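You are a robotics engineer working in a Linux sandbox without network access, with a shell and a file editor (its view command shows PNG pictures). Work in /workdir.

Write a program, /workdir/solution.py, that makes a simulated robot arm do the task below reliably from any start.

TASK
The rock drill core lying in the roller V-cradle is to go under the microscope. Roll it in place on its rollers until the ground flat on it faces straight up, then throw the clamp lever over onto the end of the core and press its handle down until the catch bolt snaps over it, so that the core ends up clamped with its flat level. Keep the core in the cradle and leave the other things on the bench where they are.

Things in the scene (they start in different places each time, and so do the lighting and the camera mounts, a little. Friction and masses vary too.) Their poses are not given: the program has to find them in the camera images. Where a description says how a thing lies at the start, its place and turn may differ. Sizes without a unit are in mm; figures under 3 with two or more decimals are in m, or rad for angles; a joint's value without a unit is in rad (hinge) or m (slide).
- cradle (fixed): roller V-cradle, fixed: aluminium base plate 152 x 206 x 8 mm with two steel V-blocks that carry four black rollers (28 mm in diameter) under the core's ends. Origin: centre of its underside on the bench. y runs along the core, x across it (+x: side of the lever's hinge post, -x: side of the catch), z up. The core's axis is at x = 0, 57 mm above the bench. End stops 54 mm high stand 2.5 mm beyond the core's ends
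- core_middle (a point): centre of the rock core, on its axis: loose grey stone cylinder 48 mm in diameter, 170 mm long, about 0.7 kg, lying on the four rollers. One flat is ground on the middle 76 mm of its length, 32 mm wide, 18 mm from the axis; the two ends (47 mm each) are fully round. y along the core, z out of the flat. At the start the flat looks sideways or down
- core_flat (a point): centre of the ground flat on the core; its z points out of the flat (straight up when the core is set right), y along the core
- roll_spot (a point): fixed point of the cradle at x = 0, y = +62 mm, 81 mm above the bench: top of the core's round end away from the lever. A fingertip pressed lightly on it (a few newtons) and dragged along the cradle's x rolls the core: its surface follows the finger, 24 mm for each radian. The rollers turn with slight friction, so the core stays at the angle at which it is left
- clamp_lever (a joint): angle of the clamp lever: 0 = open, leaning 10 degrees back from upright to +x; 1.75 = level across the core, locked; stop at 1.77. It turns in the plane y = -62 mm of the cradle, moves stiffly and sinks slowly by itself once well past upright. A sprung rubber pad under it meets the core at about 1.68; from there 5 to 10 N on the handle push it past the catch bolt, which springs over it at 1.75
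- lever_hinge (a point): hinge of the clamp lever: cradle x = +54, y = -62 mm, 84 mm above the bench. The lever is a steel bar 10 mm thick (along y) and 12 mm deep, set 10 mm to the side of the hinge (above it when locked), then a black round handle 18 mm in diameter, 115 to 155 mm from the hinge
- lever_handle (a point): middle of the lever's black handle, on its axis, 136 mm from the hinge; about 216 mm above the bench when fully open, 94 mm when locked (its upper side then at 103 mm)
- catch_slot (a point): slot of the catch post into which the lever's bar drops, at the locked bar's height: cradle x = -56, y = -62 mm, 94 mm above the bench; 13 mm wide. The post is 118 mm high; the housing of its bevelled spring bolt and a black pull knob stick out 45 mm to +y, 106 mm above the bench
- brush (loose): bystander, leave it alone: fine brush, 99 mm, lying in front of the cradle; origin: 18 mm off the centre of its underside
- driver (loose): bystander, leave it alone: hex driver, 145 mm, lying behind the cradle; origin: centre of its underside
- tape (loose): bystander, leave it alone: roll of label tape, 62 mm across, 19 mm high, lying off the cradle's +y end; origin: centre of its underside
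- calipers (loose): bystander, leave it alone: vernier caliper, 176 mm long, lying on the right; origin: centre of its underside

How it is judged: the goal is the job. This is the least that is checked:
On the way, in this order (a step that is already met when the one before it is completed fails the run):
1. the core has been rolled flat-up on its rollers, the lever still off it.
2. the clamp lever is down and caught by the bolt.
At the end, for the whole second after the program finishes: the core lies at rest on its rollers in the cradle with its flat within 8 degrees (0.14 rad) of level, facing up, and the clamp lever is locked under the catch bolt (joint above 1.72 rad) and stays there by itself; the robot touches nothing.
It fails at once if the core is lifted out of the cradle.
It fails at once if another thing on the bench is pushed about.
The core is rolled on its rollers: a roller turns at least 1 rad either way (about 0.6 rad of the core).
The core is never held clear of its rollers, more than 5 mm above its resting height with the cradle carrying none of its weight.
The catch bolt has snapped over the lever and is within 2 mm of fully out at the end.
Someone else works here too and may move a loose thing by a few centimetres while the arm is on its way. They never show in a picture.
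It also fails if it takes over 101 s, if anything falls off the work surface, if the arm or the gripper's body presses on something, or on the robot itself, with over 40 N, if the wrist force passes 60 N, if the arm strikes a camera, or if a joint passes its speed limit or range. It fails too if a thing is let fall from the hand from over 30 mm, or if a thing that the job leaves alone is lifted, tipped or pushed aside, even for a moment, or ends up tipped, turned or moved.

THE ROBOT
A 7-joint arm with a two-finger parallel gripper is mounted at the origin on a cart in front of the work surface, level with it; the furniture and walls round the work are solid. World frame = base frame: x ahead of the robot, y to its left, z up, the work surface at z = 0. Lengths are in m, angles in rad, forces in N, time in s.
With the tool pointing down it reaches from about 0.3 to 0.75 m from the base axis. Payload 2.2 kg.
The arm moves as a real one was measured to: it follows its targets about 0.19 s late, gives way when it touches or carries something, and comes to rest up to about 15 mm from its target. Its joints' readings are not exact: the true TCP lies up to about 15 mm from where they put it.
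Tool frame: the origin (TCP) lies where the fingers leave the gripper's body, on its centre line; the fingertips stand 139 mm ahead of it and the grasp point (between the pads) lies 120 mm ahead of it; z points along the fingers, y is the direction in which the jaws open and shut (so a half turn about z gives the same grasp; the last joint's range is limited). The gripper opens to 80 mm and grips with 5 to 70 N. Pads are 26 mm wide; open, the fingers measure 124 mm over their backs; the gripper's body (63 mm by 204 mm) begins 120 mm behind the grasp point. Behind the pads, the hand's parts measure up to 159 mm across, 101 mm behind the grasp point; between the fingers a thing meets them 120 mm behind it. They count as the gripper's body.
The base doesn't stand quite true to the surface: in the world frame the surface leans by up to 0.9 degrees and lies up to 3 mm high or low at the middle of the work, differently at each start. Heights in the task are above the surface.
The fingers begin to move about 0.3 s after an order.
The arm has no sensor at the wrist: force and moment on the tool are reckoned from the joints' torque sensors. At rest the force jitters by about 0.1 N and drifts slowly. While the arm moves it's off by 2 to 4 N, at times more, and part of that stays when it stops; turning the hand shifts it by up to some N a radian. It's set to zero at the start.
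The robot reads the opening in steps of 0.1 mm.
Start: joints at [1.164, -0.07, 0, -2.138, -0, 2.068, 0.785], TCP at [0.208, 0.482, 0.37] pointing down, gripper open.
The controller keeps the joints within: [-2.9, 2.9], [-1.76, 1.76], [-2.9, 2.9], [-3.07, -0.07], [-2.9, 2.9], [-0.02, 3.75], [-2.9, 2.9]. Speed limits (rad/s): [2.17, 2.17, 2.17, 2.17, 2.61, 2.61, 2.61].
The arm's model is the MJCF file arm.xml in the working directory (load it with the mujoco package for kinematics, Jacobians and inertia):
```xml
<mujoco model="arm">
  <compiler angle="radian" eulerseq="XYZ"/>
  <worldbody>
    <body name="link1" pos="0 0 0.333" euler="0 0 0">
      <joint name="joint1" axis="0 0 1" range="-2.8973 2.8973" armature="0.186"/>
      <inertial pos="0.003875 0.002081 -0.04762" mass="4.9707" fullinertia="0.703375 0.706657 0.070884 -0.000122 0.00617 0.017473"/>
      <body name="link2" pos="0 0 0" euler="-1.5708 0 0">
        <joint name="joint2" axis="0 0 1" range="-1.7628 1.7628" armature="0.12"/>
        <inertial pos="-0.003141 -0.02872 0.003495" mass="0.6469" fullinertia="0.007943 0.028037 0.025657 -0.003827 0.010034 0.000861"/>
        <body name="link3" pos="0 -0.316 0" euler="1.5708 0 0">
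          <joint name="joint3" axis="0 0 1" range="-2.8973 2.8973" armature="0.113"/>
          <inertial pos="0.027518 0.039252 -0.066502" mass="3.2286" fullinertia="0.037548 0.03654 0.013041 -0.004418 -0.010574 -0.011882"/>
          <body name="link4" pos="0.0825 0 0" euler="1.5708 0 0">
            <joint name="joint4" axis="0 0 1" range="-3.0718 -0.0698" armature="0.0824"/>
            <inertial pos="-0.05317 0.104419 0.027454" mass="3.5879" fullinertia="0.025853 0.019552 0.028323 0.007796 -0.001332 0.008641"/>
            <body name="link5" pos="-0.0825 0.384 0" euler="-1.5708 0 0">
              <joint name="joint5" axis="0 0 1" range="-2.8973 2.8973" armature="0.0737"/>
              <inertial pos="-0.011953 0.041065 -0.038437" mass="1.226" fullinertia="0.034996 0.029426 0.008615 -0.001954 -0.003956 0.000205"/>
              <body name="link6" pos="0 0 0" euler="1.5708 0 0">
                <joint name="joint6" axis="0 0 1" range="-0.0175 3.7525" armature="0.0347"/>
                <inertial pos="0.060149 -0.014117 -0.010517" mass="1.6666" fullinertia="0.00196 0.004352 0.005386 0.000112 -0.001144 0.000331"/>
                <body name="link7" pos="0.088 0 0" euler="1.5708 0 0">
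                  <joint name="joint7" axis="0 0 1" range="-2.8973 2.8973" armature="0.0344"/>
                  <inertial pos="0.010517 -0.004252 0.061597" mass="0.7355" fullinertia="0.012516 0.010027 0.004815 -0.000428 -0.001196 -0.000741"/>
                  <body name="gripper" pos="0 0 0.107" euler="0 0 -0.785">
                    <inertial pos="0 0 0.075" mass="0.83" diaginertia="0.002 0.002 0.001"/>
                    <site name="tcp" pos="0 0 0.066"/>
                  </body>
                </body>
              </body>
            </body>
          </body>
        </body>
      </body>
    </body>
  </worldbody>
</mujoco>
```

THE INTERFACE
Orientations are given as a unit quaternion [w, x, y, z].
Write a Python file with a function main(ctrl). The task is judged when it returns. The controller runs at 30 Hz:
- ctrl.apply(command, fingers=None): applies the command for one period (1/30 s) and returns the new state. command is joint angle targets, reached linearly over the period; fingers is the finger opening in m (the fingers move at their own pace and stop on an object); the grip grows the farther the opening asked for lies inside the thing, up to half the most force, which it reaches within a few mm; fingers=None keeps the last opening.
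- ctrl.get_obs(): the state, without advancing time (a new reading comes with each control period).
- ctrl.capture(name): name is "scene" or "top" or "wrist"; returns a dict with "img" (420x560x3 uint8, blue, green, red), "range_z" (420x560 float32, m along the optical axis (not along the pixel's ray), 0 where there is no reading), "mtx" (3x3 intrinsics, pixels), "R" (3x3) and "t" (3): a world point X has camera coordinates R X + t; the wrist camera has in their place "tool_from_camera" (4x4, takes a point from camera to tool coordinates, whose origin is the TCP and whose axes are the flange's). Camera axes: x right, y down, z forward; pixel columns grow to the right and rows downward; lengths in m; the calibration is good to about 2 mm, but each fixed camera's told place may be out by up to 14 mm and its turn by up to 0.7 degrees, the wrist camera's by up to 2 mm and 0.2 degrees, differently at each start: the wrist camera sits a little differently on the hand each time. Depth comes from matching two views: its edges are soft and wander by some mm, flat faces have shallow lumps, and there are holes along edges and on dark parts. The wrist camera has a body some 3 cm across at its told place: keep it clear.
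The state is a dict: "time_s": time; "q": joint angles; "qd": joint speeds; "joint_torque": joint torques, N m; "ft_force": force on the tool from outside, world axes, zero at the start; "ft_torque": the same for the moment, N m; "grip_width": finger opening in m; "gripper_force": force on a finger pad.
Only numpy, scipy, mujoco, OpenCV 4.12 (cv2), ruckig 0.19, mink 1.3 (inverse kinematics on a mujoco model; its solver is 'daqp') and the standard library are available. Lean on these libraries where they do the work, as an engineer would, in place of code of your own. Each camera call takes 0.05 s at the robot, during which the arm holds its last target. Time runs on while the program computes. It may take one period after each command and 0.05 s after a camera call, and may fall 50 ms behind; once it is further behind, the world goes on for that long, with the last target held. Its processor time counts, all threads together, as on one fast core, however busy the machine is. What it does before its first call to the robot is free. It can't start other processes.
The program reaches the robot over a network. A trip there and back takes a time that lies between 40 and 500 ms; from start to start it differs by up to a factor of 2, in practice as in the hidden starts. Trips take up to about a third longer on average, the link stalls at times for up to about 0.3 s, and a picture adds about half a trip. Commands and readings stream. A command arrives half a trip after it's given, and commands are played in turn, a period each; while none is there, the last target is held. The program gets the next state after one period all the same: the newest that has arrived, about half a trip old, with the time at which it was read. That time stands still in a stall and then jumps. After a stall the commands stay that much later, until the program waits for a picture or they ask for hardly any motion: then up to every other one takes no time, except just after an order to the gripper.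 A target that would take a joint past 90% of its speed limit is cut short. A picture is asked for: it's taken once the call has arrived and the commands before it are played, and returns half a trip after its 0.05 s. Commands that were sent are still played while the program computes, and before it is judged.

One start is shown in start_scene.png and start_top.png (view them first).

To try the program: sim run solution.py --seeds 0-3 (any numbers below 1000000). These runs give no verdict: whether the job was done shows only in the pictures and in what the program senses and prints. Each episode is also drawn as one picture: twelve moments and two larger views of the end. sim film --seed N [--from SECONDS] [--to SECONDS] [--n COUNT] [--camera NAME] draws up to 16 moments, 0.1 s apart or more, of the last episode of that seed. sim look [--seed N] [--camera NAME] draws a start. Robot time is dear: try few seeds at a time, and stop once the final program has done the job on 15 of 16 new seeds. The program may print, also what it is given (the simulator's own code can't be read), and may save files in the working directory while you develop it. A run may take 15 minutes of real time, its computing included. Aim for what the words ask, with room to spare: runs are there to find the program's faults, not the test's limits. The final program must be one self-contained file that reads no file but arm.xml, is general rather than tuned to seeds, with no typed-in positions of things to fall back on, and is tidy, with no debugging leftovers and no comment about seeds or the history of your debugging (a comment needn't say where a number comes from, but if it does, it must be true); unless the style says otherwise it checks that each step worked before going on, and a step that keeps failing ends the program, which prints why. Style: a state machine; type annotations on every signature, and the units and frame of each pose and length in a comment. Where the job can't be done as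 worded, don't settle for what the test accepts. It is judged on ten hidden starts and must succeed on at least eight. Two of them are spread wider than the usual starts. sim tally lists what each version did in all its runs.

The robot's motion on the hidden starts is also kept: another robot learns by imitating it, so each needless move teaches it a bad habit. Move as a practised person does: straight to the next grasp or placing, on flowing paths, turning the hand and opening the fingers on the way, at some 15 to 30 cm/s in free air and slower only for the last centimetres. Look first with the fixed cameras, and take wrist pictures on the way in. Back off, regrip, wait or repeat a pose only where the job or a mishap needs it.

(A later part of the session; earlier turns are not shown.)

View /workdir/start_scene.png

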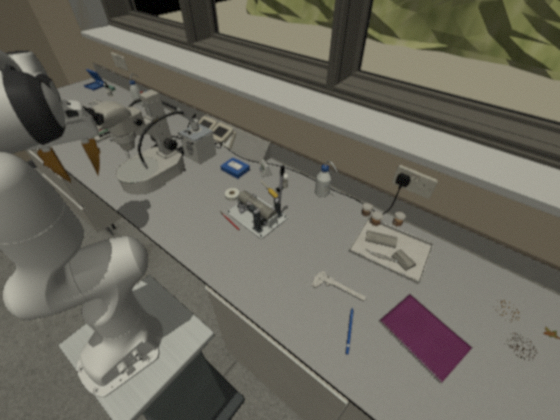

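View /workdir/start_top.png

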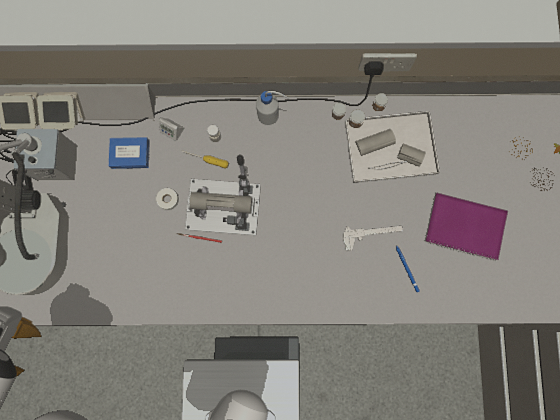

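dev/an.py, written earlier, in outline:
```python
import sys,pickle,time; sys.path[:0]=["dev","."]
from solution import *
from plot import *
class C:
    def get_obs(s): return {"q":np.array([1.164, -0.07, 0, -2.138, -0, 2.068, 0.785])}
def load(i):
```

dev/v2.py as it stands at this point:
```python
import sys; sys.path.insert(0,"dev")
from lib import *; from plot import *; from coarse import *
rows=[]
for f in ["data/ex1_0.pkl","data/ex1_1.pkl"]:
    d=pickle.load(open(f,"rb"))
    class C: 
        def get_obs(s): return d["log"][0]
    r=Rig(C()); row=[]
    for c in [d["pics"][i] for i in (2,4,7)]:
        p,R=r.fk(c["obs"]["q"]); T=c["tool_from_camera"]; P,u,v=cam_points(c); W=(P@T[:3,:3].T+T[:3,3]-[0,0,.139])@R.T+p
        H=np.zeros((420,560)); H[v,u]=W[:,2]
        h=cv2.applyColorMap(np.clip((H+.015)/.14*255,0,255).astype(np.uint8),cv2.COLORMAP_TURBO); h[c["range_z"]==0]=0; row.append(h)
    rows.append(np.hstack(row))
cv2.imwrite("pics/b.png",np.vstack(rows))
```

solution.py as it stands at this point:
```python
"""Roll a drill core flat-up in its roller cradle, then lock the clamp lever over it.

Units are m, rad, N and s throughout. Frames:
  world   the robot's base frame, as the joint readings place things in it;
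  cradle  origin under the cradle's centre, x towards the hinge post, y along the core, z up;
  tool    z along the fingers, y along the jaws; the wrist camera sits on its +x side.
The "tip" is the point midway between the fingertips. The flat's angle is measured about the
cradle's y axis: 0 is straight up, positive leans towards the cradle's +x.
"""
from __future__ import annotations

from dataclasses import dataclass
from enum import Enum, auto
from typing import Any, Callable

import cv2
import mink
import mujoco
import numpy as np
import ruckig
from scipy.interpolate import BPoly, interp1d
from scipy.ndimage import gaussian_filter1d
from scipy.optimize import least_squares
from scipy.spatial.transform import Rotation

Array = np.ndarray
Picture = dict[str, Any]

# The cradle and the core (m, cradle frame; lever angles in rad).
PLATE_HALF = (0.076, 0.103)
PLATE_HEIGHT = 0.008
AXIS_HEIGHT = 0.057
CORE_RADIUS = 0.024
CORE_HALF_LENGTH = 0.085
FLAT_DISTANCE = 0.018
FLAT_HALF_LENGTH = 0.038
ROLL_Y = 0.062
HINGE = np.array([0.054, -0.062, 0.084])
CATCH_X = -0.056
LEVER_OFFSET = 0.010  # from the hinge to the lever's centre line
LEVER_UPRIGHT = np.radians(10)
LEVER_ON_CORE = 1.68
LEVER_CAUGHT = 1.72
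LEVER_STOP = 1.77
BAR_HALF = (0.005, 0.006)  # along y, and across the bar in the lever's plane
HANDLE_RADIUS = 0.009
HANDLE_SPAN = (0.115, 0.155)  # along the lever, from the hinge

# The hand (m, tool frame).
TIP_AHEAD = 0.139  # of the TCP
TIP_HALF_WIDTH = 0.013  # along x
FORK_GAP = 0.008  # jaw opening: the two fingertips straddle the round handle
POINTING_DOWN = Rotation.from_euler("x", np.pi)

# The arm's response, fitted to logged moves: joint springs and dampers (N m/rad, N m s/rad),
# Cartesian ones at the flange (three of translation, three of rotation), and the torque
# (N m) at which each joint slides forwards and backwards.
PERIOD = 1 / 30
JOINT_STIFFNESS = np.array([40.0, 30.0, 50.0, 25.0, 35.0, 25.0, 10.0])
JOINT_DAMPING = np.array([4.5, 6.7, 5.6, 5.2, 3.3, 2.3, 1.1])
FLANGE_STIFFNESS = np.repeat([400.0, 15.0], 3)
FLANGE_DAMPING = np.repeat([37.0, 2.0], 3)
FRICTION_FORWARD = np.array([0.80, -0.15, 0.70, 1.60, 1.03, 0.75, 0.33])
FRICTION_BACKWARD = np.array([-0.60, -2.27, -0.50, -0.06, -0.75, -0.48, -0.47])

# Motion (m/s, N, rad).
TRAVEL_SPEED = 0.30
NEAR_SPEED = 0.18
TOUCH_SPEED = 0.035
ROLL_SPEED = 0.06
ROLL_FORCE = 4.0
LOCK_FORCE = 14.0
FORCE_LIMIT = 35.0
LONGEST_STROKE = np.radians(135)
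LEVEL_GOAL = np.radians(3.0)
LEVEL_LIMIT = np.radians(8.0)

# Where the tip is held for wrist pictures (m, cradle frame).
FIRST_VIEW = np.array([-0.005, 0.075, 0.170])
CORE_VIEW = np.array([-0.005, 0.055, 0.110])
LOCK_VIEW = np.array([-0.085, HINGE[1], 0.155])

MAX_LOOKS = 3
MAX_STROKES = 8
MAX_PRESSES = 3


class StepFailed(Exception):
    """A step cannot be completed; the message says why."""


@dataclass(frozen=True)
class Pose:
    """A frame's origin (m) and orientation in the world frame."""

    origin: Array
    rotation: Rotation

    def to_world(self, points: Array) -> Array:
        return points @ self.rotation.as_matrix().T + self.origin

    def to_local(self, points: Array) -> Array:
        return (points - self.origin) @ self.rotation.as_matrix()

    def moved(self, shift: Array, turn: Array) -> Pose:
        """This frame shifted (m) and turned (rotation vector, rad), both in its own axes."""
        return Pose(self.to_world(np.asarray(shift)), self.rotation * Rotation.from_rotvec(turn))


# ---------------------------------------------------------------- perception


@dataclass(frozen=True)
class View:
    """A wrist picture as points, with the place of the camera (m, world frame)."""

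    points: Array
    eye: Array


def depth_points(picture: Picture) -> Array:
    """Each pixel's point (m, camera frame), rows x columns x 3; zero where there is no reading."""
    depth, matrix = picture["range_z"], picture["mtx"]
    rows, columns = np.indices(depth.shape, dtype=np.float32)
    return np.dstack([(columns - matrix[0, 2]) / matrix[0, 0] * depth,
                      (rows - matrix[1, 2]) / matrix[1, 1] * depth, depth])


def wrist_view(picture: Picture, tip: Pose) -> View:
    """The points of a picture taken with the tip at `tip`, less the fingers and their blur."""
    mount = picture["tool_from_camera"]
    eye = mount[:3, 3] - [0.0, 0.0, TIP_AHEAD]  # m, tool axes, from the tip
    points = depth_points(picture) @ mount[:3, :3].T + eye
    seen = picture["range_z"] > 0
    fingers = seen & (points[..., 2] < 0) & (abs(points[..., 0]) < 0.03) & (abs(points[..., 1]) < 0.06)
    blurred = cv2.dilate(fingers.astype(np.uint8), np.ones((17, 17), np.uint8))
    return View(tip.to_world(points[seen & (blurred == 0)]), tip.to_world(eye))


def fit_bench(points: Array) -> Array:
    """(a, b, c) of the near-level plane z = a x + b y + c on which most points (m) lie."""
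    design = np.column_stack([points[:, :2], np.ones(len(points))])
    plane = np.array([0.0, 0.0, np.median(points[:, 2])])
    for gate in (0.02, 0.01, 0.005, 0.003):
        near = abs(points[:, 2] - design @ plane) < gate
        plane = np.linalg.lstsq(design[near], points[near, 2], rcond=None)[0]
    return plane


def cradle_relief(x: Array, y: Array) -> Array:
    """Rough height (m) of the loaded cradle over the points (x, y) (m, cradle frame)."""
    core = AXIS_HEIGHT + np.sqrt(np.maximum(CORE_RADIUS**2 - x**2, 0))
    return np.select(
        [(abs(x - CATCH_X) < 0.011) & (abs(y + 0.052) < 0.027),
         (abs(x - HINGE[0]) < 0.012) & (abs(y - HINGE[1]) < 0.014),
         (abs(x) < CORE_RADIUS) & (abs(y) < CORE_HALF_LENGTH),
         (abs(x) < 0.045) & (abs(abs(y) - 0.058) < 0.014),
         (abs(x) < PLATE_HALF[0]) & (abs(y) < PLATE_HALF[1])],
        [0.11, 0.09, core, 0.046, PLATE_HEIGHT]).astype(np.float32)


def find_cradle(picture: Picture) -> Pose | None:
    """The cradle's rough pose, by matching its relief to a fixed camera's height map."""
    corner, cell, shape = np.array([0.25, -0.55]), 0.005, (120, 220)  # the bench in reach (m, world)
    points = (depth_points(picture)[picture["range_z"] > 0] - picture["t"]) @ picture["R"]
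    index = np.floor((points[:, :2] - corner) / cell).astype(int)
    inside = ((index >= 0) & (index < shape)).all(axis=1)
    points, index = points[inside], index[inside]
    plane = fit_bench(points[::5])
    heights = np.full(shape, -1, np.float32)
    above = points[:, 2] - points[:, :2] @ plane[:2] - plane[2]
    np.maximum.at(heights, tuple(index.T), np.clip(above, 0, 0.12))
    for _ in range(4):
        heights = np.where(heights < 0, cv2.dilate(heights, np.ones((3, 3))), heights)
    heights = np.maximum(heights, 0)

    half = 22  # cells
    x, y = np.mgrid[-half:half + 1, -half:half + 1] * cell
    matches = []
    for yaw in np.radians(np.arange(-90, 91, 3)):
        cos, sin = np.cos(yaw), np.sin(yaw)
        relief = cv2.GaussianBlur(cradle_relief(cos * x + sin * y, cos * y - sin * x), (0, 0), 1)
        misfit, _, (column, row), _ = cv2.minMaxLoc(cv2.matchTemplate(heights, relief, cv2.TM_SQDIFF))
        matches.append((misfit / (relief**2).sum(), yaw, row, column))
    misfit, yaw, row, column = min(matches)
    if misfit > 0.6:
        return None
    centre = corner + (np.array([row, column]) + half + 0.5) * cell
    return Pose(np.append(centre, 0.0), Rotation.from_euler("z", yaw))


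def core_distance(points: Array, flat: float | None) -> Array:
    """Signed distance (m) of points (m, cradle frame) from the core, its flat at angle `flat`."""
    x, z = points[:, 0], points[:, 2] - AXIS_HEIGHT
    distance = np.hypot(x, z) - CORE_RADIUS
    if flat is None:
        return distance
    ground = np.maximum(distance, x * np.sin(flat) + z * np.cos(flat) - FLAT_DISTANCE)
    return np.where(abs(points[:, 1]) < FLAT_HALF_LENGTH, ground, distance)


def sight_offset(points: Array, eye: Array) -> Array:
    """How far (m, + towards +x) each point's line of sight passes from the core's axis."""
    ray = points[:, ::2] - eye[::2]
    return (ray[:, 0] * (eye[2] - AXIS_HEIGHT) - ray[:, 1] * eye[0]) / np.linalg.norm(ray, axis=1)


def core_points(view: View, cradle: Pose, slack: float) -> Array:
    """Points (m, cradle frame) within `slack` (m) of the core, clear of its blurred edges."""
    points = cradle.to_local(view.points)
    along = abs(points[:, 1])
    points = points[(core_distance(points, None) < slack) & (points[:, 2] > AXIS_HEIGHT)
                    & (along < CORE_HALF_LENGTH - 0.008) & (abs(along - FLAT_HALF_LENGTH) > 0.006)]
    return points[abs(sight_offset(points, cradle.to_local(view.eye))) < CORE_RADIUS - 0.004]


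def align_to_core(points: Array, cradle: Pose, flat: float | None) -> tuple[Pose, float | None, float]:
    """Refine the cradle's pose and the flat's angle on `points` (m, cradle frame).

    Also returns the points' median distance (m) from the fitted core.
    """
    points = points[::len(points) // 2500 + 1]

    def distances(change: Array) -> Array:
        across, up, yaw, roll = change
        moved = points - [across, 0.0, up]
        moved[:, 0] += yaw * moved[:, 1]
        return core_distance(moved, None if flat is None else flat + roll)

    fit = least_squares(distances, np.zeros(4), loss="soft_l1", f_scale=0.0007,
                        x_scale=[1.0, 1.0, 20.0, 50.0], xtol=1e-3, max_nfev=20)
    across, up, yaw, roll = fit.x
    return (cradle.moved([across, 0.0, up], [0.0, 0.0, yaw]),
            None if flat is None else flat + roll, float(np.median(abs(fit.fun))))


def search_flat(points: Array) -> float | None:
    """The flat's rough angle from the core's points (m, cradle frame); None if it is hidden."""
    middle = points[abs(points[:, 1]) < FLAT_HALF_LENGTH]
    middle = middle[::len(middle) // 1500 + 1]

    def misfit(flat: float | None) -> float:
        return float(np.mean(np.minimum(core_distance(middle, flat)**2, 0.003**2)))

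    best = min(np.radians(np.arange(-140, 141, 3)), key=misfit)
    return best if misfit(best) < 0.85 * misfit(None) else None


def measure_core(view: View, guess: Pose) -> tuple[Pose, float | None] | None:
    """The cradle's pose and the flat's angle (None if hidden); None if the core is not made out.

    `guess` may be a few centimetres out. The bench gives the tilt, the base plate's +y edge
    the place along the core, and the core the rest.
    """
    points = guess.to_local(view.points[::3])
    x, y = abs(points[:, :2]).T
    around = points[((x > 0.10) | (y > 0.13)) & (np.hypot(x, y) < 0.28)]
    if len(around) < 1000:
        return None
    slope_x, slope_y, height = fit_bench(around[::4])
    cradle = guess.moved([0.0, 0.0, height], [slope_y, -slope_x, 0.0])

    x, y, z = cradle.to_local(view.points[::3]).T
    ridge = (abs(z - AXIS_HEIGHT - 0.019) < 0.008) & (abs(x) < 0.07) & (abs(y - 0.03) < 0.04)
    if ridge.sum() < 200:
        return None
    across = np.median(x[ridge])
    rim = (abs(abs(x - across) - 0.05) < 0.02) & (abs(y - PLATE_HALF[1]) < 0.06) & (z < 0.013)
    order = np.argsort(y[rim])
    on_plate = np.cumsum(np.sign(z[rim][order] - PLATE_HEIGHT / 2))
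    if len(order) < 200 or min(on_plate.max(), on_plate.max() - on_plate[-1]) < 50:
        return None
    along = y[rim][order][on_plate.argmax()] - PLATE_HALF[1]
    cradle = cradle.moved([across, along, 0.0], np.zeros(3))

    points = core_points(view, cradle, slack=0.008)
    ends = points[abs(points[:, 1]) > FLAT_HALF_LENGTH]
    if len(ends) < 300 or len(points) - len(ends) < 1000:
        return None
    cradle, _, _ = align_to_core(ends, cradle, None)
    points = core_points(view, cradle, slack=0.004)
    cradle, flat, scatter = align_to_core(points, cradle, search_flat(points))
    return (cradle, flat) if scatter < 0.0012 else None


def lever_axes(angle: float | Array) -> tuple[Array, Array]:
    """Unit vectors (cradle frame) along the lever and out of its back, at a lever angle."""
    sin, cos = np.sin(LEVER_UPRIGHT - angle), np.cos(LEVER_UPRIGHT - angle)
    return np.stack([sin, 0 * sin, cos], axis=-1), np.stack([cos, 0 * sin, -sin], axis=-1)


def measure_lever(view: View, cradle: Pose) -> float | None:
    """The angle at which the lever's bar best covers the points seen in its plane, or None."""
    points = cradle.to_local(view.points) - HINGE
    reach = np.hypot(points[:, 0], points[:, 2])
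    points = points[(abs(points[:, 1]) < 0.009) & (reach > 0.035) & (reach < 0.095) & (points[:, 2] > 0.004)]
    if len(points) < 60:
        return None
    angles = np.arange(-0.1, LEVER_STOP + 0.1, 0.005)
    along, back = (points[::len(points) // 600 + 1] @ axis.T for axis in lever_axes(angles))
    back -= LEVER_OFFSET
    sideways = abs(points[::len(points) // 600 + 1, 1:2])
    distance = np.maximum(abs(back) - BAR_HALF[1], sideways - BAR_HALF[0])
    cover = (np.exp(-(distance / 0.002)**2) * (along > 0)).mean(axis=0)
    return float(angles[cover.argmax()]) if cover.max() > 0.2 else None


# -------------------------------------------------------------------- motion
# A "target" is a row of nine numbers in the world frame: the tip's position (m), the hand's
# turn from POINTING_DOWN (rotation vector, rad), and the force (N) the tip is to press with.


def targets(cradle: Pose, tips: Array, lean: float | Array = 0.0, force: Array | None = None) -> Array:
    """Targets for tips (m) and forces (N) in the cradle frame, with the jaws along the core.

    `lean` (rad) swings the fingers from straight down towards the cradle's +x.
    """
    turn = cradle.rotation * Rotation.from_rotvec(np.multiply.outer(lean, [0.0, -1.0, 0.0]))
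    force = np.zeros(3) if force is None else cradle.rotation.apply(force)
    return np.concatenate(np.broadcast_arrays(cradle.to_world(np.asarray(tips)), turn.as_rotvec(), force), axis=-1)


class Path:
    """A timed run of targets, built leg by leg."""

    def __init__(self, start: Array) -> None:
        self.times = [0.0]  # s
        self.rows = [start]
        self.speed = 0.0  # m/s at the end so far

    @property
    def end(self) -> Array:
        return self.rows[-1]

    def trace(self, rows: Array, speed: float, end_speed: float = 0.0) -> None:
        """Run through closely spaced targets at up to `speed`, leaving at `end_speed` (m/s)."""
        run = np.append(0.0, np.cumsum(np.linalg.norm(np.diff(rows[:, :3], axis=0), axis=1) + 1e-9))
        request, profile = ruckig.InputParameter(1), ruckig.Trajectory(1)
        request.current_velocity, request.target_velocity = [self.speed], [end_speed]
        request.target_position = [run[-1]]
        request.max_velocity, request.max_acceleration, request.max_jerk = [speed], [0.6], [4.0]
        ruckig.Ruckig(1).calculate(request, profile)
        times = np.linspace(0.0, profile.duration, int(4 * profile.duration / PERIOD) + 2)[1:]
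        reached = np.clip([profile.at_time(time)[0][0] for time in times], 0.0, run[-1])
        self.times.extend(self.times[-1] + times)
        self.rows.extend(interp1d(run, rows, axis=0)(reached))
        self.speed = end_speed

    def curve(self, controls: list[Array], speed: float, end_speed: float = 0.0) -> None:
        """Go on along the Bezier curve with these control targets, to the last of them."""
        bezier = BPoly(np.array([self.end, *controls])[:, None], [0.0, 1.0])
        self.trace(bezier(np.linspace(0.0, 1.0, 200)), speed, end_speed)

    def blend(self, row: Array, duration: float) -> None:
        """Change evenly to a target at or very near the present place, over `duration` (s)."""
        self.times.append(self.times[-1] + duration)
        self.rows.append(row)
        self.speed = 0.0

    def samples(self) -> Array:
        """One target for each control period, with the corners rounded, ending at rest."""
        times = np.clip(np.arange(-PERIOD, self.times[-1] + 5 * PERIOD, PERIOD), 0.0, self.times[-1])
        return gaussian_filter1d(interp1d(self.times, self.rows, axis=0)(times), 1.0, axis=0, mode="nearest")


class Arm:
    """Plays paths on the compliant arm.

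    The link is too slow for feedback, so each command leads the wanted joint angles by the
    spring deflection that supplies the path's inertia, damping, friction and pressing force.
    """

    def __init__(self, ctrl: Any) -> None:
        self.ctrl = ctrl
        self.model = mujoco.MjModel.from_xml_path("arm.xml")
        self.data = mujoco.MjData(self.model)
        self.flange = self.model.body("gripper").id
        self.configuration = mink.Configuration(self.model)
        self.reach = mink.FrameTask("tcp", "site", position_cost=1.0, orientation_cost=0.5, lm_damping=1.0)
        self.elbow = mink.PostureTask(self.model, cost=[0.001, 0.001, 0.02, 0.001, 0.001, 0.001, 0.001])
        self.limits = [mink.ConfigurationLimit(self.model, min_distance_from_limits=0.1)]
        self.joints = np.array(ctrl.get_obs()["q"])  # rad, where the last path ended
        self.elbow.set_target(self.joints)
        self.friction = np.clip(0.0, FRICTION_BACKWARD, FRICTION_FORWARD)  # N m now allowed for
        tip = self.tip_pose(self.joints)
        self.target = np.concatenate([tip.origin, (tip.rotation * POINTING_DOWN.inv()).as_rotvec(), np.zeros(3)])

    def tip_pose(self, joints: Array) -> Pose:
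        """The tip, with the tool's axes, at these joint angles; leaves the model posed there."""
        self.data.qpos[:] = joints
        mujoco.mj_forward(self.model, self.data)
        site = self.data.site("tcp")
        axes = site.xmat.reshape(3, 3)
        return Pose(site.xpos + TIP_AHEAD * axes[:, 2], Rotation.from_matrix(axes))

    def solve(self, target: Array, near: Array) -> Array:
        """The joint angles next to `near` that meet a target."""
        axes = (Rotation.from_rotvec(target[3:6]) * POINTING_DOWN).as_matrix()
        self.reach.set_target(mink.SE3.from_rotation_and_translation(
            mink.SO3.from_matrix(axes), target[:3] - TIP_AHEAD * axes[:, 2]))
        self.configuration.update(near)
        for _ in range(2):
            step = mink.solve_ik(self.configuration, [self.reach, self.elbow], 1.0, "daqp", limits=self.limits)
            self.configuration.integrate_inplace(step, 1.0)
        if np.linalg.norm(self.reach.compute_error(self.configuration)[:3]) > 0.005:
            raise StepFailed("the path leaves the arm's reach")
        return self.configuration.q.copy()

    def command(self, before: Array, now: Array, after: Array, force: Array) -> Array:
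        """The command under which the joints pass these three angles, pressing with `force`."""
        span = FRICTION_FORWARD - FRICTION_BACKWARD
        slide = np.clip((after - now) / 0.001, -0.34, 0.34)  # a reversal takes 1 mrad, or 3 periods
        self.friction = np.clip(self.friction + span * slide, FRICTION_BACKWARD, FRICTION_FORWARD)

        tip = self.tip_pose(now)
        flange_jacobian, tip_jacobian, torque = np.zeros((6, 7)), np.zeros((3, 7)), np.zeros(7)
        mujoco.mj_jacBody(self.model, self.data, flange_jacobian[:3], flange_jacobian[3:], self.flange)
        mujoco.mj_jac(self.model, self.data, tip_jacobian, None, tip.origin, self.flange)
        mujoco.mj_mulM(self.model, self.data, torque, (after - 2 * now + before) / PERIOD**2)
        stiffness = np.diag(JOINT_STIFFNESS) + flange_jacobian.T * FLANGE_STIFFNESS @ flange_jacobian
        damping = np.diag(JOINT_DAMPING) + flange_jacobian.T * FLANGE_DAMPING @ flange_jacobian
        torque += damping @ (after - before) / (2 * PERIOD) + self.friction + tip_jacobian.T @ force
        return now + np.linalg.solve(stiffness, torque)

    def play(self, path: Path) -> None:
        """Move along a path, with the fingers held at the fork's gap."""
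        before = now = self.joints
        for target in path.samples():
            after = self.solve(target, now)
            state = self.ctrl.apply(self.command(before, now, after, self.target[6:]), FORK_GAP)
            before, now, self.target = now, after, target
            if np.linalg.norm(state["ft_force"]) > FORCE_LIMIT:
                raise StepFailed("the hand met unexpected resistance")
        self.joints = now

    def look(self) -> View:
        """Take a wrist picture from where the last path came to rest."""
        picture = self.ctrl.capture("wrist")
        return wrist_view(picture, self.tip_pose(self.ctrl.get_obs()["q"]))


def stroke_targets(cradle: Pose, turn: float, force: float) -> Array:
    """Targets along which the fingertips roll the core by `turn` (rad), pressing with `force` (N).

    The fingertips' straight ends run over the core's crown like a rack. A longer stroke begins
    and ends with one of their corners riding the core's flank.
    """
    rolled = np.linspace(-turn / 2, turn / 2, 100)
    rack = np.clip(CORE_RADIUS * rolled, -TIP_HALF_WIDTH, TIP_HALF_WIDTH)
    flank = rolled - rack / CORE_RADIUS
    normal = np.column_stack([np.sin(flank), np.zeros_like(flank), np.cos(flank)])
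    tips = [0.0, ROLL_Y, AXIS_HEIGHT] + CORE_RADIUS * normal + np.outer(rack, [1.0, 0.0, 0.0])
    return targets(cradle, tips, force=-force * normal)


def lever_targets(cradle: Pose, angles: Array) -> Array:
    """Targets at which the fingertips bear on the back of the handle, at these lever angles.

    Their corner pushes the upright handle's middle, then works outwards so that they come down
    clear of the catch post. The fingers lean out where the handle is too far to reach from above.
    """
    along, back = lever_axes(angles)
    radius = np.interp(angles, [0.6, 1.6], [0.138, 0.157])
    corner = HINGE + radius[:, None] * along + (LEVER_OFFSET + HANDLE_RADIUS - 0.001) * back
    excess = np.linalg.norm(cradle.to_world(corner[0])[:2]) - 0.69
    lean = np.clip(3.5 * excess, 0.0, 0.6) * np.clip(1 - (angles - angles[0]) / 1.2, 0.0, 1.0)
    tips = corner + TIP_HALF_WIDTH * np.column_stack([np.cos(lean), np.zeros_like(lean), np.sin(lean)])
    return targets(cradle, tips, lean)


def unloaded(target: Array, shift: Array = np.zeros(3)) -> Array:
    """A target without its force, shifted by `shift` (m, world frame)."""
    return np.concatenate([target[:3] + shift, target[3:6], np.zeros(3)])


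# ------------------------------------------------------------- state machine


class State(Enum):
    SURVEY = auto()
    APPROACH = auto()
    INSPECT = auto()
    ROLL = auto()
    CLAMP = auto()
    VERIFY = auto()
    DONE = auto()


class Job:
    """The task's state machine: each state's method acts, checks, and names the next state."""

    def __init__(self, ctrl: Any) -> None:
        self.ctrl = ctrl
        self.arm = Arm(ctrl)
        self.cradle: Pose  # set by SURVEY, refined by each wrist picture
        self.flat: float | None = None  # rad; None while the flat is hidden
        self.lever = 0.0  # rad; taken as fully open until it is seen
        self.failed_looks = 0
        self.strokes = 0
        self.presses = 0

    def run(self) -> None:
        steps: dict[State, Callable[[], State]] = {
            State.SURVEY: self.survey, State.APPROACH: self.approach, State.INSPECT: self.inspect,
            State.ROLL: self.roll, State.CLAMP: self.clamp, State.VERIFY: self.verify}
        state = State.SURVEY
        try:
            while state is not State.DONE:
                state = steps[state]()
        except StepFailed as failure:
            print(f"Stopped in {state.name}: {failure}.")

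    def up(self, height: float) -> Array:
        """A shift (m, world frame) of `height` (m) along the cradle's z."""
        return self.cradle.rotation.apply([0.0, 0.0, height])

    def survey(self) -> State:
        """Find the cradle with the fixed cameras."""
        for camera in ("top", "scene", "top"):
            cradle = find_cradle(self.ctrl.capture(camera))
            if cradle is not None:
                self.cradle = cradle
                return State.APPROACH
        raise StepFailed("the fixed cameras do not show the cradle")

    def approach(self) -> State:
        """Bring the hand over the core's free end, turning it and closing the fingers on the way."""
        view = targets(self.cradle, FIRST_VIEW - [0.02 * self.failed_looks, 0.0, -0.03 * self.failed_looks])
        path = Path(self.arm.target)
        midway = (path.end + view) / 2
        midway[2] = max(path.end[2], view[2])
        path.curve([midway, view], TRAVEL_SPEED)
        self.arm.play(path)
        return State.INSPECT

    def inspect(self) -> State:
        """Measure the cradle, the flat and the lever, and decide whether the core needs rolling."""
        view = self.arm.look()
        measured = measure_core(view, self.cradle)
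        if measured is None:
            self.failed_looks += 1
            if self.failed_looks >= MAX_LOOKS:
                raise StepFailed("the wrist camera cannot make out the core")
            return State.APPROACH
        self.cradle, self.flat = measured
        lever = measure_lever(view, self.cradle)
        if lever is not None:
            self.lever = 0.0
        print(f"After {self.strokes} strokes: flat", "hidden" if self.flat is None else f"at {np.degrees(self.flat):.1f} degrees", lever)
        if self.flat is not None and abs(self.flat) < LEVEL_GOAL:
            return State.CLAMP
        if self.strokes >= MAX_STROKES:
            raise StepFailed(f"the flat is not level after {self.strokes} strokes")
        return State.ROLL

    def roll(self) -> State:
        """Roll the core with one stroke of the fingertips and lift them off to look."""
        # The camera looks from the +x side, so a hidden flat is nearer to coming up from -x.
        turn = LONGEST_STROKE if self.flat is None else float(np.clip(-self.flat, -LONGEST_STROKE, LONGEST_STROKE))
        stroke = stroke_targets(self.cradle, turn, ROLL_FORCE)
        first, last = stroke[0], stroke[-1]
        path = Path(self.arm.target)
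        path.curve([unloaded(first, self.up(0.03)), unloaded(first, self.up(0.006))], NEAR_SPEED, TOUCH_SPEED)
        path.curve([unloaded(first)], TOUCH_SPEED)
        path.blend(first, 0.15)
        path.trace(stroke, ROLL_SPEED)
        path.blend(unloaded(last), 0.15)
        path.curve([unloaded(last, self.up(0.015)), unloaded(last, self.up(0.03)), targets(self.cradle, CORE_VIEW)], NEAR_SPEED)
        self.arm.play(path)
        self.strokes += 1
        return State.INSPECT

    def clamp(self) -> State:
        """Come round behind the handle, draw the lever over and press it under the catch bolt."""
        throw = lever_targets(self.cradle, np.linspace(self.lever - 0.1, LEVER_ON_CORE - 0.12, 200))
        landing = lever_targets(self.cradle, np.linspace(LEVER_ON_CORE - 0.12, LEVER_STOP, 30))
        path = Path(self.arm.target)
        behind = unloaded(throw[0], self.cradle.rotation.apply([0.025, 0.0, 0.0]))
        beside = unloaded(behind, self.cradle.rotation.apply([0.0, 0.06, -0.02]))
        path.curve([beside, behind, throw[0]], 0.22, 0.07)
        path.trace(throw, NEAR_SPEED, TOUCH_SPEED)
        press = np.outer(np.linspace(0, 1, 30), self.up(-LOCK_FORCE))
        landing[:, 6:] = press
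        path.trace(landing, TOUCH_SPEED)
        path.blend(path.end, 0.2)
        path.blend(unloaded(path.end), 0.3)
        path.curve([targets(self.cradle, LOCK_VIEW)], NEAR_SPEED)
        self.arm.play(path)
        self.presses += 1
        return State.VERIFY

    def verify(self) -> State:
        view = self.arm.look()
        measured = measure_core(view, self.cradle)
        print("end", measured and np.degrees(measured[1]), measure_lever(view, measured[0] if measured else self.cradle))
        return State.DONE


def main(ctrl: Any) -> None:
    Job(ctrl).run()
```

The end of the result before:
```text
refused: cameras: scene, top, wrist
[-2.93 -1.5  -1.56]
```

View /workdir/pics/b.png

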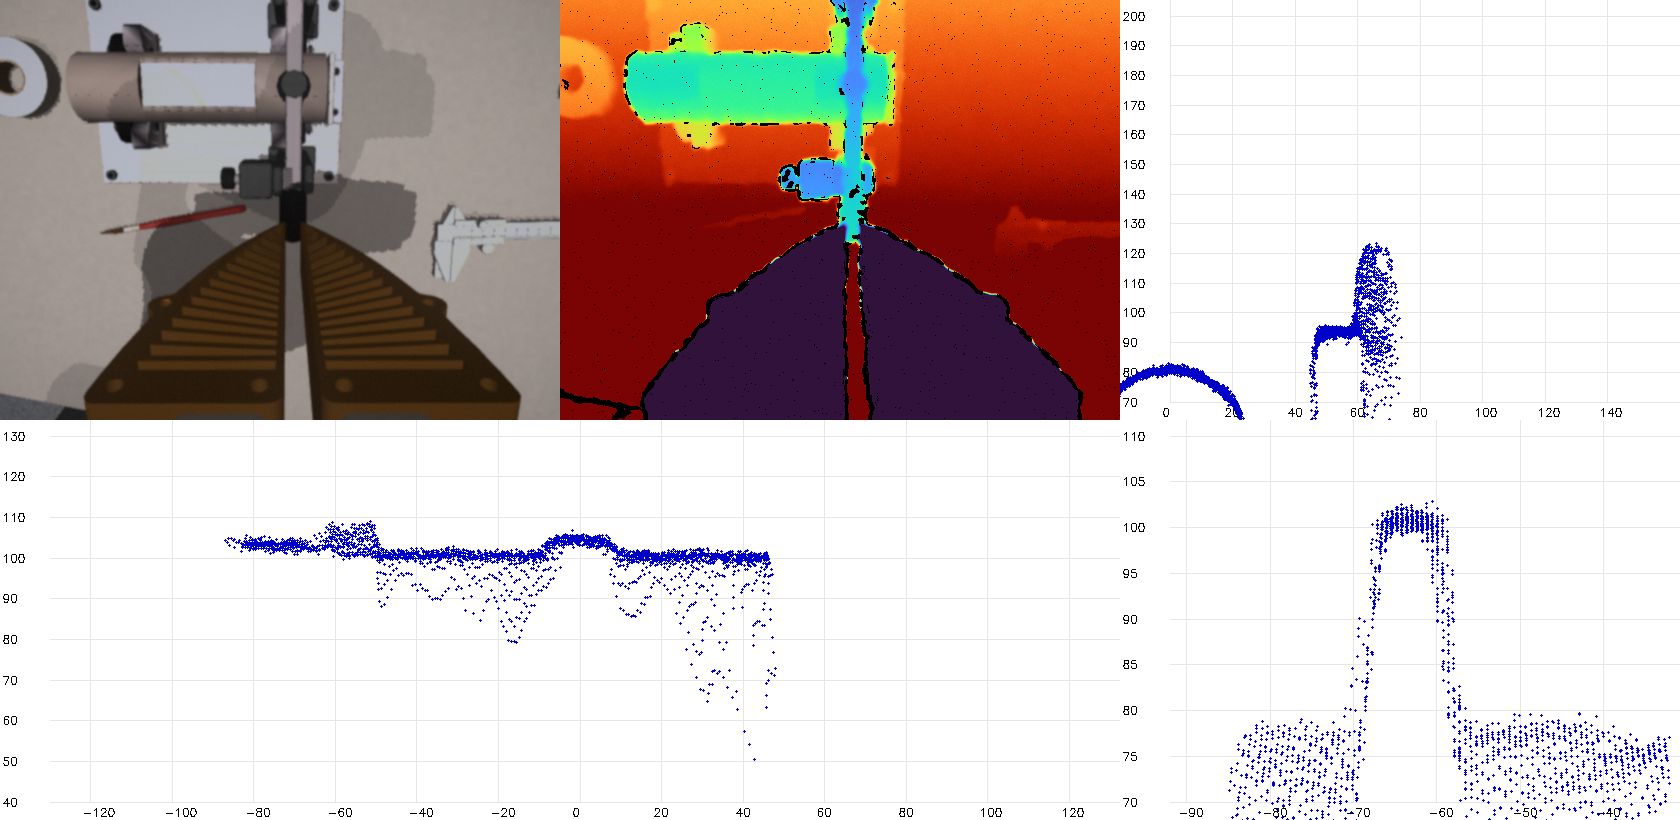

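```bash
cd /workdir; python - <<'E'
s=open("solution.py").read()
def rep(a,b):
    global s
    assert s.count(a)==1,(s.count(a),a); s=s.replace(a,b)
def between(a,b,new):
    global s
    i=s.index(a); j=s.index(b,i); s=s[:i]+new+s[j:]
between("BAR_HALF =","POINTING_DOWN",'''BAR_HALF_DEPTH = 0.006
HANDLE_RADIUS = 0.009

# The hand (m, tool frame).
TIP_AHEAD = 0.139  # of the TCP
PAD_HALF_WIDTH = 0.013  # along x
RACK_HALF_WIDTH = 0.007  # along x: the part of the fingertips' ends that bears straight
FORK_GAP = 0.008  # jaw opening: the two fingertips straddle the round handle
''')
between("# Motion (m/s","class StepFailed",'''# Speeds of the tip (m/s) and forces (N).
TRAVEL_SPEED = 0.30
NEAR_SPEED = 0.20
ROLL_SPEED = 0.05
TOUCH_SPEED = 0.035
ROLL_FORCE = 5.0
ROLL_DRAG = 1.5  # the rollers' resistance at the core's surface
LOCK_FORCE = 14.0
FORCE_LIMIT = 35.0

# Strokes, as the roll of the core (rad) from where the tip stands over its crown. Further
# down the flank than STROKE_START, the fingers would push the core out of its V.
STROKE_START = np.radians(57)
STROKE_END = np.radians(64)
LEVEL_GOAL = np.radians(2.5)
LEVEL_ENOUGH = np.radians(5.0)  # accepted once the goal has been missed several times
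LEVEL_LIMIT = np.radians(8.0)

# Where the tip is held for wrist pictures (m, cradle frame).
FIRST_VIEW = np.array([0.010, 0.070, 0.200])
LOCK_VIEW = np.array([-0.088, HINGE[1], 0.150])
EASY_REACH = 0.71  # m from the base's axis, with the fingers straight down

MAX_FAILED_LOOKS = 3
MAX_STROKES = 12
MAX_PRESSES = 3


''')
rep("around = points[((x > 0.10) | (y > 0.13)) & (np.hypot(x, y) < 0.28)]","around = points[((x > 0.10) | (y > 0.13)) & (np.hypot(x, y) < 0.28) & (abs(points[:, 2]) < 0.05)]")
rep("(abs(x) < 0.07) & (abs(y - 0.03) < 0.04)","(abs(x) < 0.07) & (abs(y - 0.02) < 0.04)")
between("def measure_lever","# ---------------------------------------------------------------"[:30]+"--------",'''def lever_angle(points: Array, offset: float) -> float | None:
    """The lever's angle from points on it (m, cradle axes, from the hinge); None if too few.

    `offset` (m) is how far behind the hinge, across the lever, the surface that was seen lies.
    """
    if len(points) < 40:
        return None
    x, z = points[:, 0], points[:, 2]
    return float(np.median(LEVER_UPRIGHT - np.arctan2(x, z) + np.arcsin(offset / np.hypot(x, z))))


def measure_raised_lever(view: View, cradle: Pose) -> float | None:
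    """The angle of the open lever, seen from the side above its pad."""
    points = cradle.to_local(view.points) - HINGE
    x, y, z = points.T
    return lever_angle(points[(abs(x) < 0.07) & (abs(y) < 0.010) & (z > 0.07) & (z < 0.15)], LEVER_OFFSET)


def measure_lowered_lever(view: View, cradle: Pose) -> float | None:
    """The angle of the lowered lever, from the top of its bar between the pad and the catch."""
    points = cradle.to_local(view.points) - HINGE
    x, y, z = points.T
    bar = (abs(x + 0.080) < 0.016) & (abs(y) < 0.006) & (z > 0.010) & (z < 0.05)
    return lever_angle(points[bar], LEVER_OFFSET + BAR_HALF_DEPTH)


''')
between("def stroke_targets","def unloaded",'''def stroke_targets(cradle: Pose, start: float, end: float, force: float, drag: float) -> Array:
    """Targets along which the fingertips roll the core from `start` to `end` (rad from the crown).

    They press with `force` (N) and push along with `drag` (N). Their straight ends run over the
    crown like a rack; beyond it one of their corners rides the core's flank.
    """
    rolled = np.linspace(start, end, 100)
    rack = np.clip(CORE_RADIUS * rolled, -RACK_HALF_WIDTH, RACK_HALF_WIDTH)
    flank = rolled - rack / CORE_RADIUS
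    normal = np.column_stack([np.sin(flank), np.zeros_like(flank), np.cos(flank)])
    onward = np.sign(end - start) * np.cross([0.0, 1.0, 0.0], normal)
    tips = [0.0, ROLL_Y, AXIS_HEIGHT] + CORE_RADIUS * normal + np.outer(rack, [1.0, 0.0, 0.0])
    return targets(cradle, tips, force=drag * onward - force * normal)


def lever_targets(cradle: Pose, angles: Array) -> Array:
    """Targets at which the fingertips bear on the back of the handle, at these lever angles.

    Their corner pushes the upright handle's middle, then works outwards so that they come down
    clear of the catch post. The fingers lean out where the handle is too far to reach from above.
    """
    along, back = lever_axes(angles)
    radius = np.interp(angles, [0.6, 1.6], [0.138, 0.156])  # m from the hinge
    corner = HINGE + radius[:, None] * along + (LEVER_OFFSET + HANDLE_RADIUS - 0.001) * back
    excess = np.linalg.norm(cradle.to_world(corner[0])[:2]) + 0.02 - EASY_REACH
    lean = np.clip(3.5 * excess, 0.0, 0.6) * np.clip(1 - (angles - angles[0]) / 1.2, 0.0, 1.0)
    tips = corner + PAD_HALF_WIDTH * np.column_stack([np.cos(lean), np.zeros_like(lean), np.sin(lean)])
    return targets(cradle, tips, lean)


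''')
between("def unloaded","# ------------------------------------------------------------- state",'''def unloaded(target: Array, height: float = 0.0) -> Array:
    """A target without its force, raised by `height` (m)."""
    return np.concatenate([target[:3] + [0.0, 0.0, height], target[3:6], np.zeros(3)])


''')
rep('''    def look(self)''','''    def relax(self) -> None:
        """Stop pressing on anything, where the arm now stands."""
        state = self.ctrl.get_obs()
        for joints in np.linspace(self.sent, state["q"], 15):
            self.ctrl.apply(joints)

    def look(self)''')
rep('''            state = self.ctrl.apply(self.command(before, now, after, self.target[6:]), FORK_GAP)
''','''            self.sent = self.command(before, now, after, self.target[6:])
            state = self.ctrl.apply(self.sent, FORK_GAP)
''')
rep('''        self.elbow.set_target(self.joints)
''','''        self.sent = self.joints  # rad, the last command
        self.elbow.set_target(self.joints)
''')
between("class State(Enum)","def main(",'''class State(Enum):
    SURVEY = auto()
    APPROACH = auto()
    INSPECT = auto()
    ROLL = auto()
    THROW = auto()
    VERIFY = auto()
    PRESS_AGAIN = auto()
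    DONE = auto()


@dataclass(frozen=True)
class Touch:
    """The fingertips at rest on the core."""

    cradle: Pose  # as known at touch-down; kept so that a stroke goes on without a jump
    place: float  # rad from the crown
    direction: float  # +1 or -1: the way of the last stroke


class Job:
    """The task's state machine: each state's method acts or checks, and names the next state."""

    def __init__(self, ctrl: Any) -> None:
        self.ctrl = ctrl
        self.arm = Arm(ctrl)
        self.cradle: Pose  # set by SURVEY, refined by each wrist picture
        self.flat: float | None = None  # rad; None while the flat is hidden
        self.lever = 0.0  # rad; taken as fully open until it is seen
        self.touch: Touch | None = None
        self.drag = ROLL_DRAG  # N
        self.failed_looks = 0
        self.strokes = 0
        self.presses = 0

    def run(self) -> None:
        steps: dict[State, Callable[[], State]] = {
            State.SURVEY: self.survey, State.APPROACH: self.approach, State.INSPECT: self.inspect,
            State.ROLL: self.roll, State.THROW: self.throw, State.VERIFY: self.verify,
            State.PRESS_AGAIN: self.press_again}
        state = State.SURVEY
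        try:
            while state is not State.DONE:
                state = steps[state]()
        except StepFailed as failure:
            print(f"Stopped in {state.name}: {failure}.")
            self.arm.relax()

    def leave(self) -> tuple[Path, list[Array]]:
        """A new path, and the first control targets of a curve that lifts off the core if on it."""
        path = Path(self.arm.target)
        if self.touch is None:
            return path, []
        self.touch = None
        path.blend(unloaded(path.end), 0.15)
        return path, [unloaded(path.end, 0.035)]

    def press_home(self, path: Path) -> None:
        """Go on from just above the catch: press the handle under the bolt, let go and rise."""
        angles = np.linspace(LEVER_LANDING, LEVER_STOP, 40)
        landing = lever_targets(self.cradle, angles)
        force = LOCK_FORCE + 4.0 * self.presses
        landing[:, 8] = -np.interp(angles, [LEVER_ON_CORE - 0.03, LEVER_STOP], [0.0, force])
        path.trace(landing, TOUCH_SPEED)
        path.blend(path.end, 0.25)  # time for the bolt to spring out
        path.blend(unloaded(path.end), 0.25)
        path.curve([targets(self.cradle, LOCK_VIEW)], NEAR_SPEED)
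        self.arm.play(path)
        self.presses += 1

    def survey(self) -> State:
        """Find the cradle with the fixed cameras."""
        for camera in ("top", "scene", "top"):
            cradle = find_cradle(self.ctrl.capture(camera))
            if cradle is not None:
                self.cradle = cradle
                return State.APPROACH
        raise StepFailed("the fixed cameras do not show the cradle")

    def approach(self) -> State:
        """Bring the hand over the core's free end, turning it and closing the fingers on the way."""
        # After a failed look, stand back so that the fingers hide less.
        view = targets(self.cradle, FIRST_VIEW + self.failed_looks * np.array([-0.025, 0.0, 0.015]))
        view[:2] *= min(1.0, EASY_REACH / np.linalg.norm(view[:2]))
        path, lift = self.leave()
        path.curve([*lift, view], TRAVEL_SPEED)
        self.arm.play(path)
        return State.INSPECT

    def inspect(self) -> State:
        """Measure the cradle, the flat and the lever, and decide whether the core needs rolling."""
        view = self.arm.look()
        measured = measure_core(view, self.cradle)
        if measured is None:
            self.failed_looks += 1
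            if self.failed_looks > MAX_FAILED_LOOKS:
                raise StepFailed("the wrist camera cannot make out the core")
            return State.APPROACH
        self.cradle, self.flat = measured
        if self.touch is None:
            self.lever = measure_raised_lever(view, self.cradle) or 0.0
        print("The flat is", "hidden." if self.flat is None else f"at {np.degrees(self.flat):.1f} degrees.")
        tolerance = LEVEL_GOAL if self.strokes < MAX_STROKES // 2 else LEVEL_ENOUGH
        if self.flat is not None and abs(self.flat) < tolerance:
            return State.THROW
        if self.strokes >= MAX_STROKES:
            raise StepFailed(f"the flat is not level after {self.strokes} strokes")
        return State.ROLL

    def roll(self) -> State:
        """Roll the core towards level, and stay on it so that the stroke can go on after a look."""
        if self.flat is not None:
            turn = -self.flat
        else:
            # The camera looks from the +x side, so a hidden flat is nearer to coming up on -x.
            turn = np.radians(90) if self.strokes else STROKE_START + STROKE_END
        direction = float(np.sign(turn))
        force = min(ROLL_FORCE + 0.5 * max(self.strokes - 3, 0), 8.0)  # firmer in case of slip
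        if self.touch is not None and abs(self.touch.place + turn) <= STROKE_END:
            if direction != self.touch.direction:
                self.drag *= 0.8  # it ran too far, so the rollers turn more easily than thought
            cradle, start = self.touch.cradle, self.touch.place
            end = start + turn
            stroke = stroke_targets(cradle, start, end, force, self.drag)
            path = Path(self.arm.target)
        else:
            # End near the crown if the stroke allows: there the roll follows the tip most truly.
            cradle, start = self.cradle, -direction * min(abs(turn), STROKE_START)
            end = float(np.clip(start + turn, -STROKE_END, STROKE_END))
            stroke = stroke_targets(cradle, start, end, force, self.drag)
            path, lift = self.leave()
            path.curve([*lift, unloaded(stroke[0], 0.035), unloaded(stroke[0], 0.006)], NEAR_SPEED, TOUCH_SPEED)
            path.curve([unloaded(stroke[0])], TOUCH_SPEED)
        path.blend(stroke[0], 0.15)
        path.trace(stroke, ROLL_SPEED)
        path.blend(stroke[-1], 0.15)
        path.blend(stroke_targets(cradle, start, end, force, 0.0)[-1], 0.05)
        self.arm.play(path)
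        self.touch = Touch(cradle, end, direction)
        self.strokes += 1
        return State.INSPECT

    def throw(self) -> State:
        """Come round behind the handle, draw the lever over and press it home, in one move."""
        arc = lever_targets(self.cradle, np.linspace(self.lever - 0.12, LEVER_LANDING, 200))
        behind, beside = arc[0].copy(), arc[0].copy()
        behind[:3] += self.cradle.rotation.apply([0.025, 0.0, -0.005])
        beside[:3] += self.cradle.rotation.apply([0.030, 0.055, -0.020])
        path, lift = self.leave()
        path.curve([*lift, beside, behind, arc[0]], 0.25, 0.07)
        path.trace(arc, NEAR_SPEED, TOUCH_SPEED)
        self.press_home(path)
        return State.VERIFY

    def verify(self) -> State:
        """With the hand off the lever, see that it stays down and that the flat is still level."""
        view = self.arm.look()
        measured = measure_core(view, self.cradle)
        if measured is not None:
            self.cradle, self.flat = measured
        lever = measure_lowered_lever(view, self.cradle)
        if lever is not None and lever > LEVER_CAUGHT:
            if measured is None or self.flat is None:
                raise StepFailed("the lever is locked, but the flat cannot be made out")
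            if abs(self.flat) > LEVEL_LIMIT:
                raise StepFailed(f"the core was clamped with its flat at {np.degrees(self.flat):.1f} degrees")
            print(f"Done: lever locked at {lever:.3f} rad, flat at {np.degrees(self.flat):.1f} degrees.")
            return State.DONE
        if self.presses >= MAX_PRESSES:
            raise StepFailed(f"the catch does not hold the lever after {self.presses} presses")
        print("The lever is not caught.")
        return State.APPROACH if lever is None else State.PRESS_AGAIN

    def press_again(self) -> State:
        """Press the lowered handle once more, harder."""
        path = Path(self.arm.target)
        path.curve([lever_targets(self.cradle, np.array([LEVER_LANDING]))[0]], NEAR_SPEED, TOUCH_SPEED)
        self.press_home(path)
        return State.VERIFY


''')
rep("LEVER_ON_CORE = 1.68\n","LEVER_LANDING = 1.60  # from here on it is lowered slowly\nLEVER_ON_CORE = 1.68\n")
open("solution.py","w").write(s)
E
cat > dev/t2.py <<'E'
from an import *
import itertools
for i in range(4):
    d=load(i); W=[c for c in d["pics"] if c["name"]=="wrist"]
    for c in (W[0],W[-1]):
        v=view(c); cr,fl=measure_core(v,c["g"]); print(i,fl,measure_raised_lever(v,cr),measure_lowered_lever(v,cr))
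for fn in ["data/ex1_0.pkl","data/ex1_1.pkl"]:
    d=pickle.load(open(fn,"rb")); g=find_cradle(d["pics"][0])
    print([ (lambda v:measure_raised_lever(v,measure_core(v,g)[0]))(view(d["pics"][k])) for k in (2,3,8)])
class D(C):
    def apply(s,q,f=None): s.l.append(q); s.T.append(s.j.arm.target); return {"ft_force":np.zeros(3)}
for x,y,yaw in itertools.product((.42,.57,.66,.72),(-.3,.15),(-.65,.65)):
    c=D(); c.l=[]; c.T=[]; j=c.j=Job(c); j.cradle=Pose(np.array([x,y,0]),Rotation.from_euler("z",yaw)); ts=[]
    try:
        for f in (j.approach,j.roll,j.roll,j.throw,j.press_again):
            n=len(c.l); f(); ts.append((len(c.l)-n)/30)
            if f==j.throw: T=np.array(c.T[n:])
    except StepFailed as e: print(x,y,yaw,"FAIL",f.__name__,e); continue
    Q=np.array(c.l)
    # clearance finger <-> open handle before the arc begins
    al,bk=lever_axes(0.0); H=np.array([HINGE+r*al+.01*bk for r in np.linspace(.05,.155,30)]); Hw=j.cradle.to_world(H); cl=[]
    for t in T[:np.argmax(j.cradle.to_local(T[:,:3])[:,1]<-.0615)]:
        l=Pose(t[:3],Rotation.from_rotvec(t[3:6])*POINTING_DOWN).to_local(Hw); e=np.maximum(np.c_[abs(l[:,0])-.013,abs(l[:,1])-.008+.3*np.minimum(l[:,2],0),l[:,2]],0); cl.append(np.linalg.norm(e,axis=1).min()-.009)
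    print(x,y,yaw,np.round(ts,1),"vmax",abs(np.diff(Q,axis=0)).max(0)*30,"q4",Q[:,3].min().round(2),Q[:,3].max().round(2),"q6",Q[:,5].max().round(2),"clear %.1f"%(min(cl)*1e3))
E
OMP_NUM_THREADS=1 python dev/t2.py
```

```text
0 1.3050617259073665 None None
0 0.13879401750190037 None None
1 None None None
1 -0.09164902803539525 None None
2 -1.1931486149812705 None None
2 0.06719934762298042 None 1.7407738141424949
3 None None None
3 -0.904641050180175 None 1.739809133956952
[None, None, 0.13404057946874762]
[0.235999191825831, 0.2207000748099191, 0.16999416778681475]
0.42 -0.3 -0.65 [3.5 3.1 2.8 5.4 2.8] vmax [0.83 0.76 0.12 1.   0.17 0.69 0.49] q4 -2.68 -1.62 q6 2.52 clear 16.0
0.42 -0.3 0.65 [3.3 3.1 2.8 5.4 2.8] vmax [0.94 0.76 0.13 1.03 0.11 0.69 0.73] q4 -2.79 -1.76 q6 2.55 clear 16.0
0.42 0.15 -0.65 [2.2 3.1 2.8 5.4 2.8] vmax [0.62 0.59 0.14 0.53 0.11 0.74 0.92] q4 -2.89 -2.14 q6 2.52 clear 16.0
0.42 0.15 0.65 [2.  3.1 2.8 5.4 2.8] vmax [0.66 0.86 0.1  0.94 0.08 0.71 0.49] q4 -2.76 -1.89 q6 2.58 clear 16.0
0.57 -0.3 -0.65 [3.7 3.1 2.8 5.4 2.8] vmax [0.72 0.78 0.13 1.22 0.41 0.76 0.45] q4 -2.52 -1.33 q6 2.42 clear 10.5
0.57 -0.3 0.65 [3.5 3.1 2.8 5.4 2.8] vmax [0.77 0.63 0.14 1.24 0.51 0.62 0.57] q4 -2.6 -1.19 q6 2.42 clear 10.2
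0.57 0.15 -0.65 [2.5 3.1 2.8 5.4 2.8] vmax [0.57 0.58 0.14 0.72 0.1  0.66 0.65] q4 -2.45 -1.65 q6 2.48 clear 16.0
0.57 0.15 0.65 [2.3 3.1 2.8 5.4 2.8] vmax [0.59 0.76 0.12 1.17 0.39 0.69 0.45] q4 -2.27 -1.31 q6 2.47 clear 13.8
0.66 -0.3 -0.65 [3.7 3.1 2.8 5.4 2.8] vmax [0.7  1.6  0.12 2.54 0.45 1.43 0.43] q4 -2.46 -1.1 q6 2.54 clear 0.7
0.66 -0.3 0.65 [3.6 3.1 2.8 5.4 2.8] vmax [6.84 5.46 1.73 6.58 4.69 2.6  4.79] q4 -2.51 -0.85 q6 2.3 clear -0.9
0.66 0.15 -0.65 [2.7 3.1 2.8 5.4 2.8] vmax [0.56 0.67 0.13 0.92 0.43 0.73 0.62] q4 -2.19 -1.24 q6 2.39 clear 14.2
0.66 0.15 0.65 [2.5 3.1 2.8 5.4 2.8] vmax [0.57 1.11 0.13 1.91 0.71 1.25 0.72] q4 -2.2 -1.33 q6 2.35 clear 2.9
0.72 -0.3 -0.65 FAIL roll the path leaves the arm's reach
0.72 -0.3 0.65 FAIL throw the path leaves the arm's reach
0.72 0.15 -0.65 [2.8 3.2 2.8 5.4 2.8] vmax [0.56 1.32 0.13 2.1  0.62 0.99 0.7 ] q4 -2.19 -0.67 q6 2.31 clear 7.5
0.72 0.15 0.65 [2.7 3.1 2.8 5.4 2.8] vmax [0.55 2.5  0.18 4.   1.08 1.85 1.1 ] q4 -2.18 -1.2 q6 2.52 clear -4.1
```

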